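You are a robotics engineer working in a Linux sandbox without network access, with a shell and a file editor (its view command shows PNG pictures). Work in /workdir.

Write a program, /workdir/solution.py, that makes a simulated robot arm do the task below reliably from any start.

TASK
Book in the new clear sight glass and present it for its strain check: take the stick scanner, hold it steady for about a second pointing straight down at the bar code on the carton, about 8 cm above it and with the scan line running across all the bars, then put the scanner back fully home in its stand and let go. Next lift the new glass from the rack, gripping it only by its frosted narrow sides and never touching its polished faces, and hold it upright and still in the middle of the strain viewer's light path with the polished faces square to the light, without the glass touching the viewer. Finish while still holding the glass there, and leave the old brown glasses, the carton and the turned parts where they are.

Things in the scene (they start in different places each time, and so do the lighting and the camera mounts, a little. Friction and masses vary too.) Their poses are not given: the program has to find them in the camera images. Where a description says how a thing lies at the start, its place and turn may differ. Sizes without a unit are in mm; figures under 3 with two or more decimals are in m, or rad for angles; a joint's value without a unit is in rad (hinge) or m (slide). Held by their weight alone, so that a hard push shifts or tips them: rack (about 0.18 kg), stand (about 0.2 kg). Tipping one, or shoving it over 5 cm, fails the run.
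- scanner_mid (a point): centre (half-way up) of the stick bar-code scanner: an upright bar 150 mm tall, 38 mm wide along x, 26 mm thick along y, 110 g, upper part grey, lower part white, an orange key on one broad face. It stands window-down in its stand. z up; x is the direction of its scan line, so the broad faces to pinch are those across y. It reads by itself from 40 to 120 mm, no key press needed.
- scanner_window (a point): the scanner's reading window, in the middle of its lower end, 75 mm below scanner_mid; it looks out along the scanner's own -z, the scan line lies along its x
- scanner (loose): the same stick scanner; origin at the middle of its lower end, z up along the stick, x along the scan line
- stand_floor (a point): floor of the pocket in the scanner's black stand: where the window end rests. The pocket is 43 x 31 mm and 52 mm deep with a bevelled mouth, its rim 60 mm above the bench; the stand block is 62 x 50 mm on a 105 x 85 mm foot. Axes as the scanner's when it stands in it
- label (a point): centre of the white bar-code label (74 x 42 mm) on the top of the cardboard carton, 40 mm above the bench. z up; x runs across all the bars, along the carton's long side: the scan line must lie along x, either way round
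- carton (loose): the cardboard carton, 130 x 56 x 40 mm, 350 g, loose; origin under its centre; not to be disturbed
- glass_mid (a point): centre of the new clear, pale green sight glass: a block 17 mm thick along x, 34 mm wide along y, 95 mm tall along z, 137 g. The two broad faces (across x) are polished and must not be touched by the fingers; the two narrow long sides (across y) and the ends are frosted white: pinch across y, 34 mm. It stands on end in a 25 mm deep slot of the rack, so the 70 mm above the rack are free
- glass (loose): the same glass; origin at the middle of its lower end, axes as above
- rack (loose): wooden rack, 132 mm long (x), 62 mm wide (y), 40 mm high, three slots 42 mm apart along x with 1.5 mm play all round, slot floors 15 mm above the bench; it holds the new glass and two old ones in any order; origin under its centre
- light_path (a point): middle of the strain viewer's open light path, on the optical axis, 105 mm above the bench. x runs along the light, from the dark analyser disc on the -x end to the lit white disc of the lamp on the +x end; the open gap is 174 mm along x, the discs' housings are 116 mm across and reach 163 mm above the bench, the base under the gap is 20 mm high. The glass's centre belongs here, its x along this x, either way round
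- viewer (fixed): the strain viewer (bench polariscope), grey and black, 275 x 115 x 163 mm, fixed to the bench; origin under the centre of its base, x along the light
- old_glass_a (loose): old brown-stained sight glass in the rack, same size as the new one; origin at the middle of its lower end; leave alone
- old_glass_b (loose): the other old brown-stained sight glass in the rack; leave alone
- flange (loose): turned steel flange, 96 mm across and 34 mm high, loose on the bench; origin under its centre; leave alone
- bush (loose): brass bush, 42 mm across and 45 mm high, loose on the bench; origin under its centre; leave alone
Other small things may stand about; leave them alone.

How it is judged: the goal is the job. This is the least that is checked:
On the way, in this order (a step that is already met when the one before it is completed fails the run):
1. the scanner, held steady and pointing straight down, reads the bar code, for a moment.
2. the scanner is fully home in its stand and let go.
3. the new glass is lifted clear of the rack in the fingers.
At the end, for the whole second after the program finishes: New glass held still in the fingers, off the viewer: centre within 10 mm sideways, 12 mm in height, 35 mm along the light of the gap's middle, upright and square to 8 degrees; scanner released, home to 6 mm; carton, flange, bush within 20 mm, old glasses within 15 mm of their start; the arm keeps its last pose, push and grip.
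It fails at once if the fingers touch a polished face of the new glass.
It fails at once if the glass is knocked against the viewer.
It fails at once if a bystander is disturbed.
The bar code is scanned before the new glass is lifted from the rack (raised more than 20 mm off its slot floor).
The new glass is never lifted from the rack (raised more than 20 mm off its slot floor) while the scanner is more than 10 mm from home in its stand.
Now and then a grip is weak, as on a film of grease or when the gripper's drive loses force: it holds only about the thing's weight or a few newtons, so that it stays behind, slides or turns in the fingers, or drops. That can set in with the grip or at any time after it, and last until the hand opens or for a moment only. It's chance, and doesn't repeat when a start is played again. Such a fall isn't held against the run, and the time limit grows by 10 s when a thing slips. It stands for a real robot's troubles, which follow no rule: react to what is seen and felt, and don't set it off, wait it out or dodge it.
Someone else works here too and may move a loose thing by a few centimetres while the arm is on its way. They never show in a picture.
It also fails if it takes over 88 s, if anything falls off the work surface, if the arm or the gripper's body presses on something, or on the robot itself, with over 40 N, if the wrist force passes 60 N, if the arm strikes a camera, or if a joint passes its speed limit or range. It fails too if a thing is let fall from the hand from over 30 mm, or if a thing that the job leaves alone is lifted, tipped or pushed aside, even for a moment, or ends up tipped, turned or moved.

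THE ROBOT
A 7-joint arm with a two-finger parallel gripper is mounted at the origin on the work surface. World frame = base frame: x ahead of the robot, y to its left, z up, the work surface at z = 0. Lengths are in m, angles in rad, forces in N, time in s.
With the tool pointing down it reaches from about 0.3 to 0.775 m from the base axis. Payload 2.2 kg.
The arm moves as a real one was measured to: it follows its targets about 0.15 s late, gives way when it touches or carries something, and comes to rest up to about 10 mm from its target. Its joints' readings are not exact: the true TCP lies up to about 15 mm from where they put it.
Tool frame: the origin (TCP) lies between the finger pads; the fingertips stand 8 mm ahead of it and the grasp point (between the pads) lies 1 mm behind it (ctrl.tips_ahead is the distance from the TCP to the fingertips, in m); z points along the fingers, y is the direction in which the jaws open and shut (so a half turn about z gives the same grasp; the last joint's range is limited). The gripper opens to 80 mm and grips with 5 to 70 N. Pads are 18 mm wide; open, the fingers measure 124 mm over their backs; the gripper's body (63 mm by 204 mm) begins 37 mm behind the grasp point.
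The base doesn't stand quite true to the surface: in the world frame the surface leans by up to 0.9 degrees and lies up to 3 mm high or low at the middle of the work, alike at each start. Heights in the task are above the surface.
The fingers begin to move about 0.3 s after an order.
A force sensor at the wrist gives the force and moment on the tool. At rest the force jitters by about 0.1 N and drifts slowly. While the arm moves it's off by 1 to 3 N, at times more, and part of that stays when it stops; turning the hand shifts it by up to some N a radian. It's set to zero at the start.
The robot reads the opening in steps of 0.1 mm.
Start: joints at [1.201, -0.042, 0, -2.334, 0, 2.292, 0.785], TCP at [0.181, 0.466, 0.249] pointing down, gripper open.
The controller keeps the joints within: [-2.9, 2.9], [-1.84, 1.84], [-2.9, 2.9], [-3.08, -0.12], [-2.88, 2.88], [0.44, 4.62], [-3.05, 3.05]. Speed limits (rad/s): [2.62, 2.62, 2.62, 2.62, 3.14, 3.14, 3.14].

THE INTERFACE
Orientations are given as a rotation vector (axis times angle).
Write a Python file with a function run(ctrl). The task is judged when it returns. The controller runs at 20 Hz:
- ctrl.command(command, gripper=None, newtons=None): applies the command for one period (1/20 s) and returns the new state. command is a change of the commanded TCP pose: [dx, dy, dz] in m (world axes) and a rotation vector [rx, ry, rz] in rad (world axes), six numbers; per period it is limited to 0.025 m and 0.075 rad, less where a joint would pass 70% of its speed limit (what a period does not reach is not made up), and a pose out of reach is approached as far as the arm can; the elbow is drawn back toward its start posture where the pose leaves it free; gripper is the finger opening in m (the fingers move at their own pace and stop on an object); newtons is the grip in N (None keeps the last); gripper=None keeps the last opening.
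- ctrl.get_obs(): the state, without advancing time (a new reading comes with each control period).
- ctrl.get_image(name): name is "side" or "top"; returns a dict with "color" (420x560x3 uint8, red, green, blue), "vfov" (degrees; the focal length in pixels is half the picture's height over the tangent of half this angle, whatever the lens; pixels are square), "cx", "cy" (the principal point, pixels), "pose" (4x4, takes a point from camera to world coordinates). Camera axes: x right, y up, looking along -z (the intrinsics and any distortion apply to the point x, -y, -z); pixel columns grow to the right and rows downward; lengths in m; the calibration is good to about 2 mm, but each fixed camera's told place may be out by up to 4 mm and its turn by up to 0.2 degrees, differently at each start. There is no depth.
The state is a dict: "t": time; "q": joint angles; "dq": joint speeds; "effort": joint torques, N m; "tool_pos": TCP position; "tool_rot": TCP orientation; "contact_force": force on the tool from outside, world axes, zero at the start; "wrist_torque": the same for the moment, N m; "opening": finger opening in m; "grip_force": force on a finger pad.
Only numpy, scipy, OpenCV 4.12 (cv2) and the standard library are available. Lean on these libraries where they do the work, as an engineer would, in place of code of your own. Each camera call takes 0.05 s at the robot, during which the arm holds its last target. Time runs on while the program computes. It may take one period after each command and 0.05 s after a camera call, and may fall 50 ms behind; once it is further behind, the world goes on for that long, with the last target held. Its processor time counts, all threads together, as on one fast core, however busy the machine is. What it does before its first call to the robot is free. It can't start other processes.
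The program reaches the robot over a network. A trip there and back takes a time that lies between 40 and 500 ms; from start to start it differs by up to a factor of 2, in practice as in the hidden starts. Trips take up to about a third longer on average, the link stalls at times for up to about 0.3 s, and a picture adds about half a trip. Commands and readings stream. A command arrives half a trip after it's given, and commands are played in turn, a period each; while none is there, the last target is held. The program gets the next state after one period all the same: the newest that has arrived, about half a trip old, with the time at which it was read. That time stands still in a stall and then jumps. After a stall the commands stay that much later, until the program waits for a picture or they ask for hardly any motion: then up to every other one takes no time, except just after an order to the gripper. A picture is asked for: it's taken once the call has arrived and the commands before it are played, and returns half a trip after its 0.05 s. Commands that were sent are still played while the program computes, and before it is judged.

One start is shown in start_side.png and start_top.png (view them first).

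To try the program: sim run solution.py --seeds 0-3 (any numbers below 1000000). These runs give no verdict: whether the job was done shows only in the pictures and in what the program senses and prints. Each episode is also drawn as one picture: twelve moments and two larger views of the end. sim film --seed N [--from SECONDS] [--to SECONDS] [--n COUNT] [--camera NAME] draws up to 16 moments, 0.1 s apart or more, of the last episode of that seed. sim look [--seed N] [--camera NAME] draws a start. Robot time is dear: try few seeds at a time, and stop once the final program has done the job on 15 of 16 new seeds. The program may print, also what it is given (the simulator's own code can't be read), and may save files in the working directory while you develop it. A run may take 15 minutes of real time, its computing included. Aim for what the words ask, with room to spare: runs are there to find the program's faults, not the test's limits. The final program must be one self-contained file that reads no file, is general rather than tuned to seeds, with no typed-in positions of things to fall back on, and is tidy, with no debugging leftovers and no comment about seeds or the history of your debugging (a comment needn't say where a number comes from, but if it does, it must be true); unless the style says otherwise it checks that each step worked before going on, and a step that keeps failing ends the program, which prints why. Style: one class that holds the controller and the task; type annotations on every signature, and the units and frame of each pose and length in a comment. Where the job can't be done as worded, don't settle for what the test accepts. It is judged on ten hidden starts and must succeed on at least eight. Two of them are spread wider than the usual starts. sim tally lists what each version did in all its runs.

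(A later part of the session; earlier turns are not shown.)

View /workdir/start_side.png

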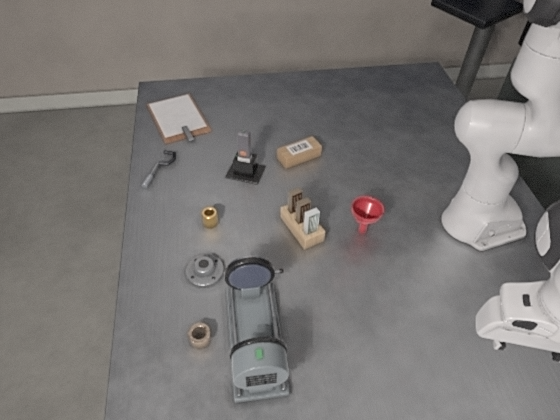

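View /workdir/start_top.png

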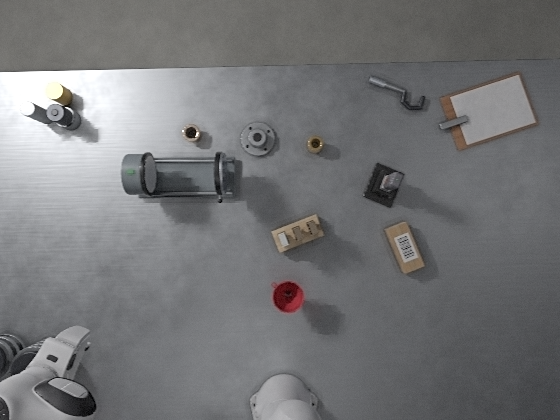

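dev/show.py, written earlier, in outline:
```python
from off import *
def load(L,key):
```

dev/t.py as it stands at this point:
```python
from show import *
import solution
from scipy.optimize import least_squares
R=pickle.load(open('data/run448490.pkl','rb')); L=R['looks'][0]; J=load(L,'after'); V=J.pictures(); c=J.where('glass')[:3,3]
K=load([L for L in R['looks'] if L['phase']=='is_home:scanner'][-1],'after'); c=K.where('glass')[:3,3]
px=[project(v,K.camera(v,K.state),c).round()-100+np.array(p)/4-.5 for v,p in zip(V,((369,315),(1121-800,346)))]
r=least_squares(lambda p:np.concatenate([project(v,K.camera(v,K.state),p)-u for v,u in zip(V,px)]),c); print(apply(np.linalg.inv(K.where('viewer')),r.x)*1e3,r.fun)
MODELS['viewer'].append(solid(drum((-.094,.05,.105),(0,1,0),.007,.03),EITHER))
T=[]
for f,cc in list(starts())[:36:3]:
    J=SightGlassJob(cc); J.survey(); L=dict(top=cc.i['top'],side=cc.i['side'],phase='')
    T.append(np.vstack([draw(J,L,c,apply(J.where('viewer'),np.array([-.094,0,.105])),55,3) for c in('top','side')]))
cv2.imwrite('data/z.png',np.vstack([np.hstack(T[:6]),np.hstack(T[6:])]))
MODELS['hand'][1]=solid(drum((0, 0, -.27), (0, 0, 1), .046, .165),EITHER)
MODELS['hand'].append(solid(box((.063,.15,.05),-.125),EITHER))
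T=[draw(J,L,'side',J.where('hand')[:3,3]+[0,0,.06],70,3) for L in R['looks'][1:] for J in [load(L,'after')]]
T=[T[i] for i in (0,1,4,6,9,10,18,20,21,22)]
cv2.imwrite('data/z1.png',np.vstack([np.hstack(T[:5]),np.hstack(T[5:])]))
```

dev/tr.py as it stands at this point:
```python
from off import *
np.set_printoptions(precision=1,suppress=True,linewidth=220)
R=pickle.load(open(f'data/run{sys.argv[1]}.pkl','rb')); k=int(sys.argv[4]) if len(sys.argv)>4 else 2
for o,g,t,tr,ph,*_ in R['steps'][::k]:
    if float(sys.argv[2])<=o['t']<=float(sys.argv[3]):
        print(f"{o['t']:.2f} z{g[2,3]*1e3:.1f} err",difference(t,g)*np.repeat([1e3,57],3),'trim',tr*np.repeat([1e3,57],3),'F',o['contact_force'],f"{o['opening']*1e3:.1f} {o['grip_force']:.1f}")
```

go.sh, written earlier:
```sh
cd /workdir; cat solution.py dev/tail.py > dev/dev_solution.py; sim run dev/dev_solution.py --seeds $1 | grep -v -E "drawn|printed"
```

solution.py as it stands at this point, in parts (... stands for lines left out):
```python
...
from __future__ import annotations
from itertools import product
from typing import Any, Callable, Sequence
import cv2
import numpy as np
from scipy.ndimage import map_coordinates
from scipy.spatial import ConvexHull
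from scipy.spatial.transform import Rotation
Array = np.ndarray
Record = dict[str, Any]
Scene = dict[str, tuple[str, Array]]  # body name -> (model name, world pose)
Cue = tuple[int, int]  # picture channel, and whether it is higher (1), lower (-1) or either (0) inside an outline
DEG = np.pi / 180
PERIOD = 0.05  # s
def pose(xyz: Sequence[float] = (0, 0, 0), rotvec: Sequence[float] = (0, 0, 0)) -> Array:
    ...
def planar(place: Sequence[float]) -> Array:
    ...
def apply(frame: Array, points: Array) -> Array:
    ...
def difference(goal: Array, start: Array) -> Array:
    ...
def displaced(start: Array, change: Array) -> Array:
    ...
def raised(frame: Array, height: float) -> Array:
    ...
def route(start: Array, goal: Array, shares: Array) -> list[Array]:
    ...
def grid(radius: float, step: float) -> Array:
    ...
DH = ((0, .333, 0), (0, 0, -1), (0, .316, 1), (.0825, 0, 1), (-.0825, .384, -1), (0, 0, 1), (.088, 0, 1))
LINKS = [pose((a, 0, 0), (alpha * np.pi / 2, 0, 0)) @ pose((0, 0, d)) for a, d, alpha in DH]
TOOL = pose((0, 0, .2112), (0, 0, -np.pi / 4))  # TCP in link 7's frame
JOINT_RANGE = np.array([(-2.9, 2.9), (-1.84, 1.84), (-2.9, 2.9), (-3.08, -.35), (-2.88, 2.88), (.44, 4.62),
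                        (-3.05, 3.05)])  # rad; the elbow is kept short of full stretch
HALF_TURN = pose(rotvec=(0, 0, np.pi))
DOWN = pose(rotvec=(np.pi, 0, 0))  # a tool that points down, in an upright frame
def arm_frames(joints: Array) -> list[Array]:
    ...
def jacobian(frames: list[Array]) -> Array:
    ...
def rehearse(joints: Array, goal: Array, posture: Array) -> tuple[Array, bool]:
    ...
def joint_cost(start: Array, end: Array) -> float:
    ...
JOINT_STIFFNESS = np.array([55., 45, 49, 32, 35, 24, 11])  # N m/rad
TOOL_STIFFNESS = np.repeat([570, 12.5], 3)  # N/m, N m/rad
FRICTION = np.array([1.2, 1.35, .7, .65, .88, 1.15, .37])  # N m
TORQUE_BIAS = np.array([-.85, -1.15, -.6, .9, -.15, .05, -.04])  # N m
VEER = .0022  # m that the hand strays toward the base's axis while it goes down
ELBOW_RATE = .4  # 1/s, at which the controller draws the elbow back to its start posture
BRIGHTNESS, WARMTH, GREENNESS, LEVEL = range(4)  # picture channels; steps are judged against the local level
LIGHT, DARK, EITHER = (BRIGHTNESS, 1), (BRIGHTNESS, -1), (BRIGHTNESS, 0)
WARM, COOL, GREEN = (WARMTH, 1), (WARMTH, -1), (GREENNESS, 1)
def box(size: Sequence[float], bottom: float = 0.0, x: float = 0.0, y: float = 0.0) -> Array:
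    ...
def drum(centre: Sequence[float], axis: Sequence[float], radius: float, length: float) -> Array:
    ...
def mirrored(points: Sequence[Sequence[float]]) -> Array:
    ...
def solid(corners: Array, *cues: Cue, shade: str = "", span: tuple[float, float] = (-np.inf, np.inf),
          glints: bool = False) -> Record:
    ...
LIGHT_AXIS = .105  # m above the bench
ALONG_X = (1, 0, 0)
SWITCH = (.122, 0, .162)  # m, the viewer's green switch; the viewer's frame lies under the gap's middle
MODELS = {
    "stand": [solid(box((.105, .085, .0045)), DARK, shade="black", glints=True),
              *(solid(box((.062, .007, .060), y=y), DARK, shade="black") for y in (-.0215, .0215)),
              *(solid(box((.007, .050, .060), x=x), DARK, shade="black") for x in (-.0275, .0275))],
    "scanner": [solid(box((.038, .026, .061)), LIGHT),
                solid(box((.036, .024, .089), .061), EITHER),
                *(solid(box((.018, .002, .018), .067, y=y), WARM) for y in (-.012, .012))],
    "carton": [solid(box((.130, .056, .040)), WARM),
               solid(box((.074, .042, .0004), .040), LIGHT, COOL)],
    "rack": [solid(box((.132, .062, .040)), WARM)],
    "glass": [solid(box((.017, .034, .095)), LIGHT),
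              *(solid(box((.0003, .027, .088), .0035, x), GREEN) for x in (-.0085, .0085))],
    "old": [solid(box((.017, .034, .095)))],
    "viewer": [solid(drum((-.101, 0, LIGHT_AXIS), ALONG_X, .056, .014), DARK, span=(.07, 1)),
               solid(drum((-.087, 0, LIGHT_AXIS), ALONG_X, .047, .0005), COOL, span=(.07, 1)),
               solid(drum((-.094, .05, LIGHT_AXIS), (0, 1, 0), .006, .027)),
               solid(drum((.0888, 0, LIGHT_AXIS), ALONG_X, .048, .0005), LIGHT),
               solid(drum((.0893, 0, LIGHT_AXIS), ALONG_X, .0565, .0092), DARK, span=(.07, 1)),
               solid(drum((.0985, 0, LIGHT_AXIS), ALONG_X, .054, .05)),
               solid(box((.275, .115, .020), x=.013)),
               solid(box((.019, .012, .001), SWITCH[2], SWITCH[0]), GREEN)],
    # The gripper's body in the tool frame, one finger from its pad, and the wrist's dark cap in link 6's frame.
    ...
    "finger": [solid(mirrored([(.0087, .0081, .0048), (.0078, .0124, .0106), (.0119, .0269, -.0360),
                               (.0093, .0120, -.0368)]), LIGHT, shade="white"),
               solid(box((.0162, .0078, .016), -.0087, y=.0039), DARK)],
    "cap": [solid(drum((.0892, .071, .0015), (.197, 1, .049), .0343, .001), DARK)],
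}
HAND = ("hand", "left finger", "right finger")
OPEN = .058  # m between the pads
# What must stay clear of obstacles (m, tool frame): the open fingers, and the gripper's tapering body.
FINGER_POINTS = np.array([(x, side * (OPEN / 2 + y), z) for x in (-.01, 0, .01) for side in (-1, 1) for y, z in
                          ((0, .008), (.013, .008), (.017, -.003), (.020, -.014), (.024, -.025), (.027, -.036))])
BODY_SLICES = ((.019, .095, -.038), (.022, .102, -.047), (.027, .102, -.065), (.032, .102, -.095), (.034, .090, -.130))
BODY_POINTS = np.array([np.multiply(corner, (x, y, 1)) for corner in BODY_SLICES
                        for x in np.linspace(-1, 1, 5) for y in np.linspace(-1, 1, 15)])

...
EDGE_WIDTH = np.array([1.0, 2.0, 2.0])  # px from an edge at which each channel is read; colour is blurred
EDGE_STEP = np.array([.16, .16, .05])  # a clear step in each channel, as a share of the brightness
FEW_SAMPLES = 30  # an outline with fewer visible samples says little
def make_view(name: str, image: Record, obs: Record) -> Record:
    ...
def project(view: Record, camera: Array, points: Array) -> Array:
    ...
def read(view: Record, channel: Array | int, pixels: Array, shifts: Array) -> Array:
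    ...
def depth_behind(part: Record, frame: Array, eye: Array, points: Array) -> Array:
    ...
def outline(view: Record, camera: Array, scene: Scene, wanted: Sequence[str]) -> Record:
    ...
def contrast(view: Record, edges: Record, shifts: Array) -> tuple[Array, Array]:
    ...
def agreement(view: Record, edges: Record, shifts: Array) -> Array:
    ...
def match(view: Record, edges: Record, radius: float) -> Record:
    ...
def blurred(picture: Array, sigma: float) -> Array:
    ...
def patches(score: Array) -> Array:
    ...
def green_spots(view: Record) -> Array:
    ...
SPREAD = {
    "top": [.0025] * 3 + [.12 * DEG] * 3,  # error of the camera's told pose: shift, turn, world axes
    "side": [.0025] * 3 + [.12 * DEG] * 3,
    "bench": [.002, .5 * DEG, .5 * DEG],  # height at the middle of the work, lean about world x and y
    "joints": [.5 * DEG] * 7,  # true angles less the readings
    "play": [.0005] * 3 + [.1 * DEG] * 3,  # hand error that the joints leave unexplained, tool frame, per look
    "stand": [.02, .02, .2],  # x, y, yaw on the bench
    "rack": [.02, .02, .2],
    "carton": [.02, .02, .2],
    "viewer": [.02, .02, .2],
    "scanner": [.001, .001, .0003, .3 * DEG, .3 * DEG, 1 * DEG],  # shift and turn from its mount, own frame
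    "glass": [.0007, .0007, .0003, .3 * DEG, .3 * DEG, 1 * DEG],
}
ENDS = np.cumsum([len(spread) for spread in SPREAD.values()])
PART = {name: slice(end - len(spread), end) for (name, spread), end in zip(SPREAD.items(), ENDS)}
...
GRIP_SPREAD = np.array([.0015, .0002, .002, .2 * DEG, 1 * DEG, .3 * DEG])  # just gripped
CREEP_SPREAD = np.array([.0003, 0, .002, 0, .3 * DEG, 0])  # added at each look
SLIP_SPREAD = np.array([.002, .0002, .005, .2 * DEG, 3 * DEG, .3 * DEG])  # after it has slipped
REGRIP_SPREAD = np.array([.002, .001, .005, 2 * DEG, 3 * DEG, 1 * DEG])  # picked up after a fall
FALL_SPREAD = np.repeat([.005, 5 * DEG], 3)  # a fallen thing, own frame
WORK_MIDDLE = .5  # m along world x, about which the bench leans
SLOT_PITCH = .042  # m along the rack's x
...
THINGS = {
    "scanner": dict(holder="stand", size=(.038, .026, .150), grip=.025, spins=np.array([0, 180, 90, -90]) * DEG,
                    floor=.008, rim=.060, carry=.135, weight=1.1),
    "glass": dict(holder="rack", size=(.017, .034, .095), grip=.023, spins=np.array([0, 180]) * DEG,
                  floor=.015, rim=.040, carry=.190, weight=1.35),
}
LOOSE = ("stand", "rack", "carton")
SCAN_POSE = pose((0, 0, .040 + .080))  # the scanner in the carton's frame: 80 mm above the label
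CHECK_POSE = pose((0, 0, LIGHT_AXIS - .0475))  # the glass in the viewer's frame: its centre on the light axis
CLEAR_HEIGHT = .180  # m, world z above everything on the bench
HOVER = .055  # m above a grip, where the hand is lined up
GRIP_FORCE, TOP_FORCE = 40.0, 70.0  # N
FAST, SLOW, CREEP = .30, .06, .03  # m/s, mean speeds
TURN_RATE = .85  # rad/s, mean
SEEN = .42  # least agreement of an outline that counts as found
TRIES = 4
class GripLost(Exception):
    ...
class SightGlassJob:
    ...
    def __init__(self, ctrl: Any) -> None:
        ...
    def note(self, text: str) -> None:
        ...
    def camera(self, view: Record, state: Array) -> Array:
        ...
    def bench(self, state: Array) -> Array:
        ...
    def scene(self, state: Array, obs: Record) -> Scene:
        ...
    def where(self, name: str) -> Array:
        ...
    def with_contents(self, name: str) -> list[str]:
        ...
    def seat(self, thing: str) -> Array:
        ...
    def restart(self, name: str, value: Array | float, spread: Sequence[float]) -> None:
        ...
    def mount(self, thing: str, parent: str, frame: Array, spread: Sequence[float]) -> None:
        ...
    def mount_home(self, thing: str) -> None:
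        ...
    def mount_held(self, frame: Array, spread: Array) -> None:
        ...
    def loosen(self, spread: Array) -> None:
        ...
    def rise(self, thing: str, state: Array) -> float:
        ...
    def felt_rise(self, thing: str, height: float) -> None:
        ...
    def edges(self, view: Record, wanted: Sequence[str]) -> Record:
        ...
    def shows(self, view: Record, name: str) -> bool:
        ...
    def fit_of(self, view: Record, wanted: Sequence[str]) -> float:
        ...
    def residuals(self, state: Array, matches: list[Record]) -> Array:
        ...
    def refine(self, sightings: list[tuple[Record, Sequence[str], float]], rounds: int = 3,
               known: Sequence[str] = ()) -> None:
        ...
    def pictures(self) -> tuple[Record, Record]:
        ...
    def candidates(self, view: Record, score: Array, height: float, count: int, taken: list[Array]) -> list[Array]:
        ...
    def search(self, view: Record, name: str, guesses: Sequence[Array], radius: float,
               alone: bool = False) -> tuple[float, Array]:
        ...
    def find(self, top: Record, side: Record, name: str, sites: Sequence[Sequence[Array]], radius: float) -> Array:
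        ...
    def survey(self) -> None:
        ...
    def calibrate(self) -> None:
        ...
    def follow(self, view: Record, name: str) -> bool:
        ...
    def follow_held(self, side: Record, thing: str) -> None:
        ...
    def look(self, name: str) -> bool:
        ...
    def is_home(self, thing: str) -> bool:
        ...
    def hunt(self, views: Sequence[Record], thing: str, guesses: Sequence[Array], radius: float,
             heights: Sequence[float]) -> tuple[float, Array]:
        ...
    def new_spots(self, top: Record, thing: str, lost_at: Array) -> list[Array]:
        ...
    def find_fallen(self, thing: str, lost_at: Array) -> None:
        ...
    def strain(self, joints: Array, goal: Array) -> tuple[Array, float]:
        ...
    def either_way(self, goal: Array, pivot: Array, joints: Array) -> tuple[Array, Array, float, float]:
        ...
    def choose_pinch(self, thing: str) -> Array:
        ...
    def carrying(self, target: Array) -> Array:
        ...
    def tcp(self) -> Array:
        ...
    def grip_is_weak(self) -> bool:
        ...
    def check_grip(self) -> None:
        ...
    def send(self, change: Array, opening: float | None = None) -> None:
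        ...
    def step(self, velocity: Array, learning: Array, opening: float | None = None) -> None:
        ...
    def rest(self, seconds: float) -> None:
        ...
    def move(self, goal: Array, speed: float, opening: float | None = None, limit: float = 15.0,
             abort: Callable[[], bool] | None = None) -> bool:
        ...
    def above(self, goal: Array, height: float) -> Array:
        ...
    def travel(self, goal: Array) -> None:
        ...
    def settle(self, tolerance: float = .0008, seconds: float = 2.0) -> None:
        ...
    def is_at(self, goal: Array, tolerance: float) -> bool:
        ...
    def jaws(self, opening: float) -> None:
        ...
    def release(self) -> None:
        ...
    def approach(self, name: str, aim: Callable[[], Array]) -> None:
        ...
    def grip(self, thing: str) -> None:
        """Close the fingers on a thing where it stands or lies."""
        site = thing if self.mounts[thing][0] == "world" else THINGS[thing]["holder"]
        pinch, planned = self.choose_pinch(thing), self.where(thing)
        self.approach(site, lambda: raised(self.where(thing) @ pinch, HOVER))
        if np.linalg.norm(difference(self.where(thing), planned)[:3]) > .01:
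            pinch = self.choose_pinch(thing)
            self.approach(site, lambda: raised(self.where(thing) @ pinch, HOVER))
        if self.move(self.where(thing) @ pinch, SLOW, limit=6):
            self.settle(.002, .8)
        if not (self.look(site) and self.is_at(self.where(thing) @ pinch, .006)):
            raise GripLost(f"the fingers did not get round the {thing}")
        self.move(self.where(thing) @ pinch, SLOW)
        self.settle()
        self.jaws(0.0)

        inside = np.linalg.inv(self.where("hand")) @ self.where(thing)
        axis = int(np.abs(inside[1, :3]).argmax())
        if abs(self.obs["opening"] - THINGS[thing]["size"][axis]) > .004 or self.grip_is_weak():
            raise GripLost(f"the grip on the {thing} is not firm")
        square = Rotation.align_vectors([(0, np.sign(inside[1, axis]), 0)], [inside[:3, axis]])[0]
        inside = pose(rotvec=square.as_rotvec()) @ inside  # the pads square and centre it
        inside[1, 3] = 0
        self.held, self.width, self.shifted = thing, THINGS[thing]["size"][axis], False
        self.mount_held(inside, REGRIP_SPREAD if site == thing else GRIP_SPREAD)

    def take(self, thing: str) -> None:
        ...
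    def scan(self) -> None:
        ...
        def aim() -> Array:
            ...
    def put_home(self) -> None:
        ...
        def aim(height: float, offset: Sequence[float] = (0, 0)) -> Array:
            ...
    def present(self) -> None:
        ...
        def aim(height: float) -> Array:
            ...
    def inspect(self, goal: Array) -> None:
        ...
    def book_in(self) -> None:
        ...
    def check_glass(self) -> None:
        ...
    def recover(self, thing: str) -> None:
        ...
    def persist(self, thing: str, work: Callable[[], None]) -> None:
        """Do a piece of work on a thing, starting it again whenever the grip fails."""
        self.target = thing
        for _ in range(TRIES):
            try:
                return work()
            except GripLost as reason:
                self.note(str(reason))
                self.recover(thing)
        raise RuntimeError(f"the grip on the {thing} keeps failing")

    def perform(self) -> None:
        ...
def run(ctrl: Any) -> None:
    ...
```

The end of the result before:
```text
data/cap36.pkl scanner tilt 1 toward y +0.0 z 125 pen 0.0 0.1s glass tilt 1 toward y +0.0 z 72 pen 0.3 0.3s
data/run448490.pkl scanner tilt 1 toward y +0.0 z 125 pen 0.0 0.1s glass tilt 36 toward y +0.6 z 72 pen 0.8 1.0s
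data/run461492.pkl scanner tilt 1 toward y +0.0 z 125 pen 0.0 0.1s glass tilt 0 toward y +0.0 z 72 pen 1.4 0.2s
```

```bash
cd /workdir && export OMP_NUM_THREADS=1; cat > dev/t.py <<'E'
from show import *
R=pickle.load(open('data/run448490.pkl','rb')); L=[L for L in R['looks'] if L['phase']=='is_home:scanner'][-1]; J=load(L,'after'); J.posture=R['looks'][0]['before']['obs']['q']; J.target='glass'
st=J.strain
def ss(q,g):
    r=st(q,g)
    if g[2,3]<.11 and g[0,1]>0 and g[2,2]<-.65:
        loc=lambda P:apply(np.linalg.inv(J.where('viewer'))@g,P)
        d=[[round(1e3*(loc(P)@m['planes'][:,:3].T+m['planes'][:,3]).max(1).min()) for m in (MODELS['viewer'][0],MODELS['viewer'][2])] for P in (BODY_POINTS,FINGER_POINTS)]
        print('      ',g[:3,3]*100,g[:3,2]*10,round(r[1],1),d)
    return r
J.strain=ss; J.choose_pinch('glass')
E
python3 dev/t.py
```

```text
       [45.   6.8  8.5] [  0.1  -0.1 -10. ] 12.7 [[-5, 14], [19, 1]]
       [45.   6.8  9.5] [  0.1  -0.1 -10. ] 12.7 [[-5, 24], [21, 5]]
       [45.   6.8  8.5] [-0.4  1.6 -9.9] 12.4 [[-4, 13], [17, 1]]
       [45.   6.8  9.5] [-0.4  1.6 -9.9] 11.0 [[-3, 22], [20, 4]]
       [45.   6.8  8.5] [ 0.6 -1.7 -9.8] 14.8 [[-7, 15], [21, 2]]
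       [45.   6.8  9.5] [ 0.6 -1.7 -9.8] 14.8 [[-7, 24], [23, 5]]
       [45.   6.8  8.5] [-0.9  3.2 -9.4] 13.9 [[-6, 12], [15, 3]]
       [45.   6.8  9.5] [-0.9  3.2 -9.4] 13.9 [[-6, 20], [18, 4]]
       [45.   6.8  8.5] [ 1.1 -3.4 -9.4] 8.9 [[-1, 15], [22, 3]]
       [45.   6.8  9.5] [ 1.1 -3.4 -9.4] 8.2 [[0, 24], [24, 4]]
       [45.   6.8  8.5] [-1.6  5.4 -8.3] 12.9 [[-5, 13], [15, 4]]
       [45.   6.8  9.5] [-1.6  5.4 -8.3] 12.9 [[-5, 19], [17, 3]]
       [45.   6.8  8.5] [ 1.8 -5.5 -8.1] 0.9 [[7, 17], [24, 5]]
       [45.   6.8  9.5] [ 1.8 -5.5 -8.1] 0.9 [[7, 24], [26, 5]]
       [45.   6.8  8.5] [-2.1  6.7 -7.2] 14.7 [[-5, 13], [16, 4]]
       [45.   6.8  9.5] [-2.1  6.7 -7.2] 13.5 [[-5, 19], [16, 4]]
       [45.   6.8  8.5] [ 2.2 -6.8 -7. ] 0.0 [[14, 18], [25, 6]]
       [45.   6.8  9.5] [ 2.2 -6.8 -7. ] 0.0 [[14, 24], [27, 6]]
```

```bash
cd /workdir && export OMP_NUM_THREADS=1; python3 - <<'E'
s=open('solution.py').read()
a='''        if not (self.look(site) and self.is_at(self.where(thing) @ pinch, .006)):
'''
assert a in s
s=s.replace(a,'''        self.look(site)
        if not self.is_at(self.where(thing) @ pinch, .006):
''')
open('solution.py','w').write(s)
E
bash dev/go.sh 121; python3 dev/show.py 448490 26 99; sim tally | tail -2
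```

View /workdir/data/z.png

```text
seed 121: ran (49.23 s, 4.65 s of it while the program computed)
  peaks (forces smoothed over 0.04 s; joint_speed as a share of its limit): {'wrist_N': 7.0, 'joint_speed': 0.46}
    done: the glass is held in the light path
    id 448490 survey:0-0 calibrate:0-5 take:scanner5-14 scan:14-20 put_home:20-30 is_home:scanner30-31 take:glass31-42 present:42-48
1 run
28.4 look:stand hand[ 0.3 -0.2 -1.4 -0. ]0.77 stand[ 0.5  0.4  0.  -0. ]0.97 scanner[ 0.4  0.1 -2.4 -0. ]0.81 [  1.3   0.2 124.3] 25.8 39.8 [ 0.4  0.  -0.9]
30.7 is_home:scanner hand[-0.  0.  0. -0.]0.81  58.0 0.0 [-0.3 -0.4  0.8]
34.8 look:rack hand[-0.3  0.1  0.1  0.1]0.61 rack[-0.2  0.5  0.5 -0. ]0.76  58.0 0.0 [ 0.5 -0.4  0.1]
36.5 look:rack hand[ 0.2 -0.1 -0.1  0. ]0.40 rack[0.1 0.4 0.4 0. ]0.73  58.0 0.0 [ 0.7 -0.4  0.7]
40.2 look:rack hand[ 0.2  0.3 -0.1 -0. ]0.44 rack[0.2 0.1 0.1 0. ]0.75 glass[ 0.1  0.2 -0.1 -0. ]0.47 [41.4  0.  58.7] 33.8 39.8 [ 0.1 -0.  -1.1]
42.0 look:rack hand[-0.1  0.1 -0.4  0. ]0.68 rack[-0.1  0.1 -0.  -0. ]0.80 glass[-0.6  1.  -1.2  0. ]0.61 [42.7 -0.1 58.8] 33.8 39.8 [-0.   0.  -1.6]
46.9 look:viewer hand[ 0.1  0.5 -1.  -0. ]0.41 viewer[ 0.7  0.4 -0.2  0. ]0.74 glass[ 0.2  0.2 -0.9 -0. ]0.11 [42.4 -0.1 58.8] 33.8 39.8 [ 0.1 -0.3 -1. ]
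47.6 look:viewer hand[ 0.1  0.1 -0.3 -0. ]0.42 viewer[ 0.3  0.2 -0.1  0. ]0.74 glass[ 0.1  0.  -0.3 -0. ]0.11 [42.3 -0.1 58.9] 33.8 39.8 [ 0.1 -0.3 -1. ]
version 15, dev/dev_solution.py: 1 runs, on seeds 121; peak wrist force 7 N, highest fall 0 mm, largest shift of a thing to be left alone 0 mm
The program as it stands hasn't run.
```

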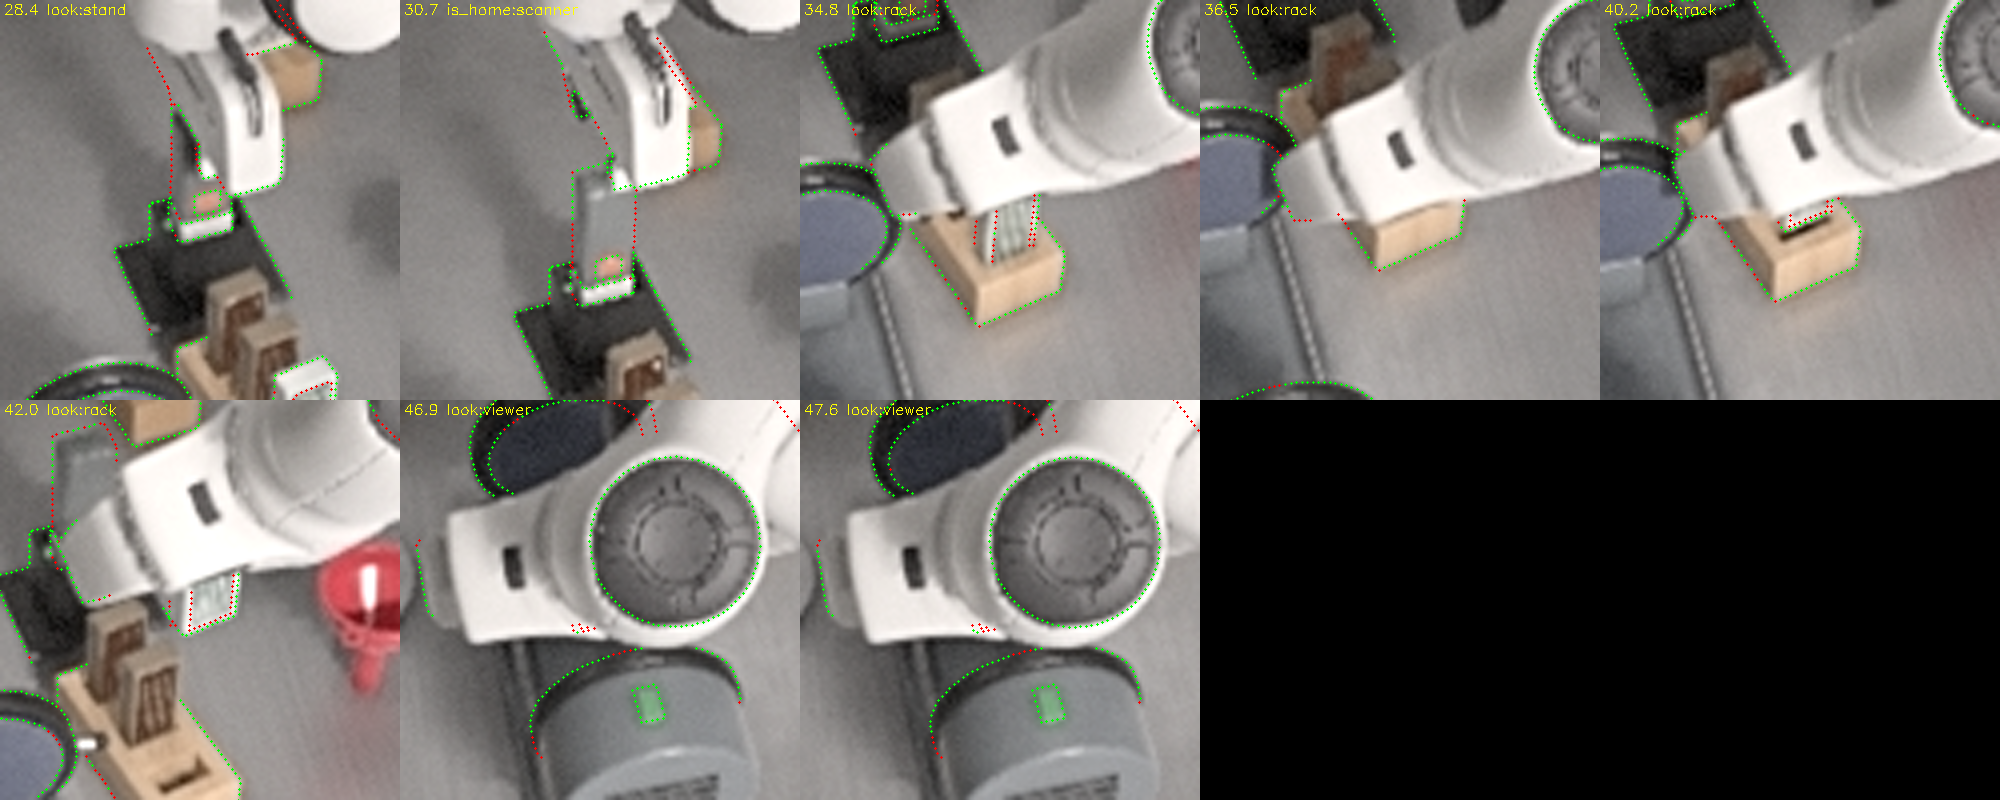

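```bash
cd /workdir && python3 - <<'E'
s=open('solution.py').read()
s=s.replace("TRIES = 4\n","TRIES, GRIP_TRIES = 4, 6\n")
a='''        self.target = thing
        for _ in range(TRIES):'''
assert a in s
s=s.replace(a,a.replace("TRIES","GRIP_TRIES"))
s=s.replace("# What must stay clear of obstacles (m, tool frame): the open fingers, and the gripper's tapering body.","# What must stay clear of obstacles (m, tool frame): the open fingers, and the gripper's tapering body,\n# which is given as a corner of each of its slices.")
open('solution.py','w').write(s)
E
awk 'length>120{print FILENAME": "FNR}' solution.py; sim run solution.py --seeds 300-307 | grep -v -E "printed|drawn"; sim tally | tail -1
```

```text
seed 300: ran (54.21 s, 4.48 s of it while the program computed)
  peaks (forces smoothed over 0.04 s; joint_speed as a share of its limit): {'wrist_N': 10.75, 'joint_speed': 0.4}
    27.6 s: the scanner did not go home
    done: the glass is held in the light path
seed 301: ran (50.24 s, 4.58 s of it while the program computed)
  peaks (forces smoothed over 0.04 s; joint_speed as a share of its limit): {'wrist_N': 6.46, 'joint_speed': 0.35}
    done: the glass is held in the light path
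seed 302: ran (48.99 s, 4.76 s of it while the program computed)
  peaks (forces smoothed over 0.04 s; joint_speed as a share of its limit): {'wrist_N': 6.08, 'joint_speed': 0.53}
    done: the glass is held in the light path
seed 303: ran (56.98 s, 4.6 s of it while the program computed)
  peaks (forces smoothed over 0.04 s; joint_speed as a share of its limit): {'wrist_N': 5.66, 'joint_speed': 0.37}
    12.1 s: the grip is giving: squeezing harder
    12.6 s: the grip on the scanner is giving
    done: the glass is held in the light path
seed 304: ran (68.04 s, 4.77 s of it while the program computed)
  peaks (forces smoothed over 0.04 s; joint_speed as a share of its limit): {'wrist_N': 12.36, 'joint_speed': 0.56}
    stopped: the glass does not stay still in the light path
seed 305: ran (57.63 s, 5.38 s of it while the program computed)
  peaks (forces smoothed over 0.04 s; joint_speed as a share of its limit): {'wrist_N': 5.58, 'joint_speed': 0.46}
    39.9 s: the grip is giving: squeezing harder
    40.3 s: the grip on the glass is giving
    done: the glass is held in the light path
seed 306: ran (48.31 s, 4.38 s of it while the program computed)
  peaks (forces smoothed over 0.04 s; joint_speed as a share of its limit): {'wrist_N': 3.61, 'joint_speed': 0.59}
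    done: the glass is held in the light path
seed 307: ran (52.92 s, 6.58 s of it while the program computed)
  peaks (forces smoothed over 0.04 s; joint_speed as a share of its limit): {'wrist_N': 6.19, 'joint_speed': 0.58}
    done: the glass is held in the light path
8 run
version 16, solution.py as it stands: 8 runs, on seeds 300-307; peak wrist force 12 N, highest fall 0 mm, largest shift of a thing to be left alone 1 mm
```

```bash
cd /workdir && export OMP_NUM_THREADS=1; cp $(ls -t pics/film_*_304.png | head -1) data/f.png; bash dev/go.sh 304; k=$(ls -t data/run*.pkl | head -1 | tr -dc 0-9); echo $k; python3 dev/show.py $k 36 99; python3 dev/tr.py $k 43 54 4
```

View /workdir/data/f.png

View /workdir/data/z.png

```text
seed 304: ran (67.73 s, 5.01 s of it while the program computed)
  peaks (forces smoothed over 0.04 s; joint_speed as a share of its limit): {'wrist_N': 12.35, 'joint_speed': 0.56}
    stopped: the glass does not stay still in the light path
    id 436805 survey:0-0 calibrate:0-5 take:scanner5-15 scan:15-21 put_home:21-29 is_home:scanner29-29 take:glass29-41 present:41-66
1 run
436805
39.0 look:rack hand[-0.1  0.2 -0.5 -0. ]0.94 rack[ 0.  0.  0. -0.]0.82 glass[-0.3  0.  -0.2 -0. ]0.65 [-13.5  -0.   71.6] 33.8 40.0 [ 0.   0.3 -1.7]
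40.8 look:rack hand[ 0.3 -0.  -0.3 -0. ]0.98 rack[-0.  -0.5 -0.3  0. ]0.85 glass[ 0.4  0.6 -0.7 -0.1]0.59 [-13.1  -0.1  72.1] 33.8 40.0 [-0.  -0.  -1.6]
47.1 look:viewer hand[ 0.6 -0.7 -0.6 -0.1]0.00 viewer[-0.5 -0.5  0.   0. ]0.00 glass[ 0.5 -0.7 -0.6 -0.1]0.00 [-13.1  -0.1  72.1] 33.8 40.0 [ 0.3 -0.3 -1.4]
50.0 look:viewer hand[-0.2 -0.1 -0.1 -0. ]0.00 viewer[-0. -0.  0.  0.]0.00 glass[-0.1 -0.1 -0.1 -0. ]0.00 [-13.1  -0.1  72.1] 33.8 40.0 [ 0.6  0.  -1.6]
52.7 look:viewer hand[-0.   0.  -0.1  0. ]0.00 viewer[-0. -0.  0.  0.]0.00 glass[-0.  -0.  -0.1  0. ]0.00 [-13.1  -0.1  72.1] 33.8 40.0 [ 0.2 -0.1 -1.6]
55.4 look:viewer hand[-0.1 -0.   0.  -0. ]0.00 viewer[-0. -0.  0.  0.]0.00 glass[-0.1 -0.   0.  -0. ]0.00 [-13.1  -0.1  72.1] 33.8 40.0 [ 0.1 -0.1 -1.7]
58.0 look:viewer hand[ 0. -0. -0.  0.]0.00 viewer[-0. -0.  0.  0.]0.00 glass[ 0. -0. -0.  0.]0.00 [-13.1  -0.1  72.1] 33.8 40.0 [ 0.2 -0.3 -1.6]
60.7 look:viewer hand[ 0.   0.  -0.1  0. ]0.00 viewer[-0. -0.  0.  0.]0.00 glass[ 0.   0.  -0.1  0. ]0.00 [-13.1  -0.1  72.1] 33.8 40.0 [ 0.1 -0.2 -1.7]
63.4 look:viewer hand[-0.  -0.  -0.1  0. ]0.00 viewer[-0.  0.  0.  0.]0.00 glass[-0.  -0.  -0.1  0. ]0.00 [-13.1  -0.1  72.1] 33.8 40.0 [ 0.1 -0.1 -1.6]
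66.1 look:viewer hand[-0.  -0.  -0.1  0. ]0.00 viewer[0. 0. 0. 0.]0.00 glass[-0.  -0.  -0.1  0. ]0.00 [-13.1  -0.1  72.1] 33.8 40.0 [ 0.2 -0.2 -1.5]
43.08 z263.3 err [ -5.7 -46.  -15.   -1.9   2.1  -0.4] trim [1317.9 1586.  -603.8  -74.1   20.7  -15.4] F [-1.2  1.   0.2] 33.8 40.0
43.27 z263.3 err [-26.8 -34.2 -78.8  -7.3   5.5   1.2] trim [1317.9 1586.  -603.8  -74.1   20.7  -15.4] F [ -3.6  -0.1 -11.5] 33.8 40.0
43.47 z262.2 err [  0.5 -10.9  -9.9  -0.8   0.2  -0.2] trim [1317.9 1586.  -603.8  -74.1   20.7  -15.4] F [ 0.9 -1.4  3.5] 33.8 40.0
43.67 z240.0 err [  3.1 -13.9  30.   -0.4  -0.2  -0.3] trim [1317.9 1586.  -603.8  -74.1   20.7  -15.4] F [-0.3 -0.9  2.1] 33.8 40.0
43.87 z200.7 err [  3.8 -11.3  34.2  -0.4  -0.1  -0.3] trim [1317.9 1586.  -603.8  -74.1   20.7  -15.4] F [ 1.2 -0.6 -0.3] 33.8 40.0
44.07 z159.5 err [  4.6 -13.2  37.   -0.5   0.1  -0.2] trim [1317.9 1586.  -603.8  -74.1   20.7  -15.4] F [ 0.4 -1.  -0.2] 33.8 40.0
44.27 z131.7 err [  2.  -13.6  19.3  -0.6   0.2  -0.2] trim [1317.9 1586.  -603.8  -74.1   20.7  -15.4] F [-0.2 -0.3 -2. ] 33.8 40.0
44.47 z127.5 err [  2.5 -13.7  -4.3  -0.6  -0.   -0.3] trim [1317.9 1586.  -603.8  -74.1   20.7  -15.4] F [-0.4 -0.2 -2.4] 33.8 40.0
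44.67 z127.5 err [  3.1 -13.5  -5.7  -0.5   0.   -0.4] trim [1317.9 1586.  -603.8  -74.1   20.7  -15.4] F [ 0.3 -0.2 -1.4] 33.8 40.0
44.87 z127.5 err [  2.8 -13.   -5.4  -0.4   0.   -0.5] trim [2400.  1293.4  303.9    5.7   32.5  -13.3] F [ 0.2 -0.1 -1.7] 33.8 40.0
45.08 z127.5 err [  2.1 -11.1  -2.7  -0.2   0.   -0.4] trim [2400.   942.4 1400.    74.1   47.3  -11.5] F [ 0.5  0.  -1.5] 33.8 40.0
45.27 z127.5 err [  2.1 -10.6   0.6   0.    0.4  -0.4] trim [2400.  1089.7 1400.    74.1   57.8  -13.3] F [ 0.3 -0.  -1. ] 33.8 40.0
45.48 z127.5 err [  2.  -10.8   0.5   0.1   0.7  -0.7] trim [2400.  1655.  1400.    74.1   62.5  -15.6] F [ 0.3  0.  -1.4] 33.8 40.0
45.67 z127.5 err [  1.8 -10.8   0.1   0.    0.7  -0.7] trim [2400.  2188.5 1400.    74.1   64.4  -16.7] F [ 0.3 -0.3 -1.3] 33.8 40.0
45.87 z127.5 err [  1.6 -10.9  -0.4  -0.1   0.5  -0.6] trim [2400.  2653.5 1400.    74.1   67.7  -16.5] F [ 0.3 -0.1 -1.4] 33.8 40.0
46.07 z127.5 err [  1.7 -11.1  -1.1  -0.    0.7  -0.5] trim [2400.  2700.  1400.    74.1   72.6  -15.2] F [-0.1 -0.3 -1.2] 33.8 40.0
46.27 z127.5 err [  1.9 -11.1  -1.4  -0.2   0.5  -0.5] trim [2400.  2700.  1400.    74.1   76.6  -13. ] F [-0.  -0.5 -1.2] 33.8 40.0
46.48 z127.5 err [  1.4 -10.5  -1.4  -0.2   0.4  -0.5] trim [2400.  2700.  1400.    74.1   83.   -11. ] F [ 0.1 -0.3 -1.6] 33.8 40.0
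46.67 z127.5 err [  1.5 -10.6  -1.3  -0.1   0.6  -0.6] trim [2400.  2700.  1400.    74.1   88.2   -9.5] F [ 0.1 -0.2 -1.5] 33.8 40.0
46.88 z127.5 err [  1.8 -10.8  -1.4  -0.1   0.5  -0.7] trim [2400.  2700.  1400.    74.1   88.2   -9.5] F [ 0.3 -0.2 -1.5] 33.8 40.0
47.38 z127.5 err [  2.7 -11.1  -2.2  -0.1   0.7  -0.8] trim [2400.  2700.  1400.    74.1   88.2   -9.5] F [ 0.4 -0.2 -1.4] 33.8 40.0
47.58 z127.5 err [  1.9 -10.1  -2.3  -0.2   0.5  -0.3] trim [2400.  2700.  1400.    74.1   88.2   -9.5] F [ 0.1 -0.  -1.2] 33.8 40.0
47.77 z127.5 err [ 1.5 -9.9 -2.6 -0.4  0.3 -0.2] trim [2400.  2666.  1400.    74.1   95.    -5.5] F [ 0.2  0.1 -1.6] 33.8 40.0
47.98 z127.5 err [ 1.6 -9.9 -2.6 -0.3  0.4 -0.3] trim [2400.  2593.4 1400.    74.1  100.3   -1. ] F [ 0.3  0.  -1.5] 33.8 40.0
48.18 z127.5 err [  1.7 -10.   -2.6  -0.3   0.4  -0.4] trim [2400.  2516.6 1400.    74.1  100.3    3.4] F [ 0.2 -0.1 -1.6] 33.8 40.0
48.38 z127.5 err [  1.7 -10.   -2.7  -0.3   0.4  -0.3] trim [2400.  2434.7 1400.    74.1  100.3    7.9] F [ 0.3  0.1 -1.7] 33.8 40.0
48.58 z127.5 err [  1.7 -10.   -2.7  -0.3   0.4  -0.3] trim [2400.  2342.2 1400.    74.1  100.3   12.4] F [ 0.3  0.  -1.6] 33.8 40.0
48.77 z127.5 err [  1.7 -10.1  -2.7  -0.3   0.4  -0.3] trim [2400.  2244.7 1400.    74.1  100.3   17. ] F [ 0.4 -0.2 -1.5] 33.8 40.0
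48.98 z127.5 err [  1.7 -10.1  -2.7  -0.3   0.4  -0.4] trim [2400.  2148.2 1400.    74.1  100.3   21.6] F [ 0.5  0.  -1.6] 33.8 40.0
49.18 z127.5 err [  1.6 -10.   -2.7  -0.3   0.4  -0.4] trim [2400.  2046.5 1400.    74.1  100.3   26.3] F [ 0.3 -0.2 -1.6] 33.8 40.0
49.38 z127.5 err [ 1.5 -9.9 -2.7 -0.3  0.4 -0.4] trim [2400.  1941.2 1400.    74.1  100.3   31. ] F [ 0.4  0.1 -1.6] 33.8 40.0
49.58 z127.5 err [ 1.5 -9.9 -2.8 -0.3  0.4 -0.4] trim [2400.  1888.  1400.    74.1  100.3   33.4] F [ 0.4  0.1 -1.3] 33.8 40.0
49.77 z127.5 err [ 1.5 -9.9 -2.8 -0.3  0.4 -0.4] trim [2400.  1888.  1400.    74.1  100.3   33.4] F [ 0.5 -0.1 -1.5] 33.8 40.0
50.35 z127.5 err [  1.6 -10.   -3.   -0.4   0.4  -0.4] trim [2400.  1888.  1400.    74.1  100.3   33.4] F [ 0.6 -0.4 -1.2] 33.8 40.0
50.54 z127.5 err [ 1.1 -9.5 -2.8 -0.2  0.5 -0.5] trim [2400.  1740.4 1400.    74.1  100.3   38.4] F [ 0.3  0.  -1.3] 33.8 40.0
50.74 z127.5 err [ 1.2 -9.6 -2.9 -0.2  0.5 -0.5] trim [2400.  1611.9 1400.    74.1  100.3   43.2] F [ 0.4  0.1 -1.6] 33.8 40.0
50.94 z127.5 err [ 1.1 -9.6 -2.9 -0.3  0.5 -0.5] trim [2400.  1472.8 1400.    74.1  100.3   48.2] F [ 0.3 -0.1 -1.3] 33.8 40.0
51.14 z127.5 err [ 1.2 -9.6 -2.9 -0.3  0.5 -0.5] trim [2400.  1331.3 1400.    74.1  100.3   53.1] F [ 0.3  0.1 -1.4] 33.8 40.0
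51.34 z127.5 err [ 1.1 -9.6 -2.9 -0.2  0.5 -0.5] trim [2400.  1193.2 1400.    74.1  100.3   58. ] F [ 0.3 -0.  -1.6] 33.8 40.0
51.54 z127.5 err [ 1.1 -9.6 -2.9 -0.2  0.5 -0.4] trim [2400.  1056.1 1400.    74.1  100.3   62.9] F [ 0.3  0.2 -1.5] 33.8 40.0
51.74 z127.5 err [ 1.1 -9.6 -2.9 -0.2  0.5 -0.4] trim [2400.   917.8 1400.    74.1  100.3   67.8] F [ 0.3  0.2 -1.5] 33.8 40.0
51.94 z127.5 err [ 1.1 -9.6 -2.9 -0.2  0.5 -0.4] trim [2400.   779.3 1400.    74.1  100.3   72.7] F [ 0.2  0.1 -1.5] 33.8 40.0
52.14 z127.5 err [ 1.1 -9.6 -2.9 -0.2  0.5 -0.4] trim [2400.   642.  1400.    74.1  100.3   77.6] F [ 0.2  0.  -1.4] 33.8 40.0
52.35 z127.5 err [ 1.2 -9.5 -2.8 -0.2  0.4 -0.3] trim [2400.   573.4 1400.    74.1  100.3   80. ] F [ 0.3  0.1 -1.3] 33.8 40.0
52.54 z127.5 err [ 1.2 -9.4 -2.8 -0.2  0.4 -0.3] trim [2400.   573.4 1400.    74.1  100.3   80. ] F [ 0.3  0.2 -1.5] 33.8 40.0
52.99 z127.5 err [ 1.2 -9.4 -2.9 -0.2  0.4 -0.3] trim [2400.   573.4 1400.    74.1  100.3   80. ] F [ 0.4  0.3 -1.4] 33.8 40.0
53.19 z127.5 err [ 1.2 -9.3 -2.8 -0.2  0.4 -0.3] trim [2400.   451.4 1400.    74.1  100.3   83.7] F [ 0.3 -0.1 -1.4] 33.8 40.0
53.38 z127.5 err [ 1.3 -9.1 -2.7 -0.1  0.4 -0.3] trim [2400.   346.4 1400.    74.1  100.3   86.6] F [ 0.2 -0.  -1.5] 33.8 40.0
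53.59 z127.5 err [ 1.4 -9.  -2.6 -0.1  0.3 -0.3] trim [2400.   268.  1400.    74.1  100.3   88.4] F [ 0.2 -0.  -1.5] 33.8 40.0
53.79 z127.5 err [ 1.5 -8.9 -2.6 -0.1  0.3 -0.3] trim [2400.   213.6 1400.    74.1  100.3   89.1] F [ 0.4 -0.3 -1.4] 33.8 40.0
53.98 z127.5 err [ 1.5 -8.8 -2.5 -0.1  0.3 -0.3] trim [2400.   173.2 1400.    74.1  100.3   89.3] F [ 0.3 -0.1 -1.6] 33.8 40.0
```

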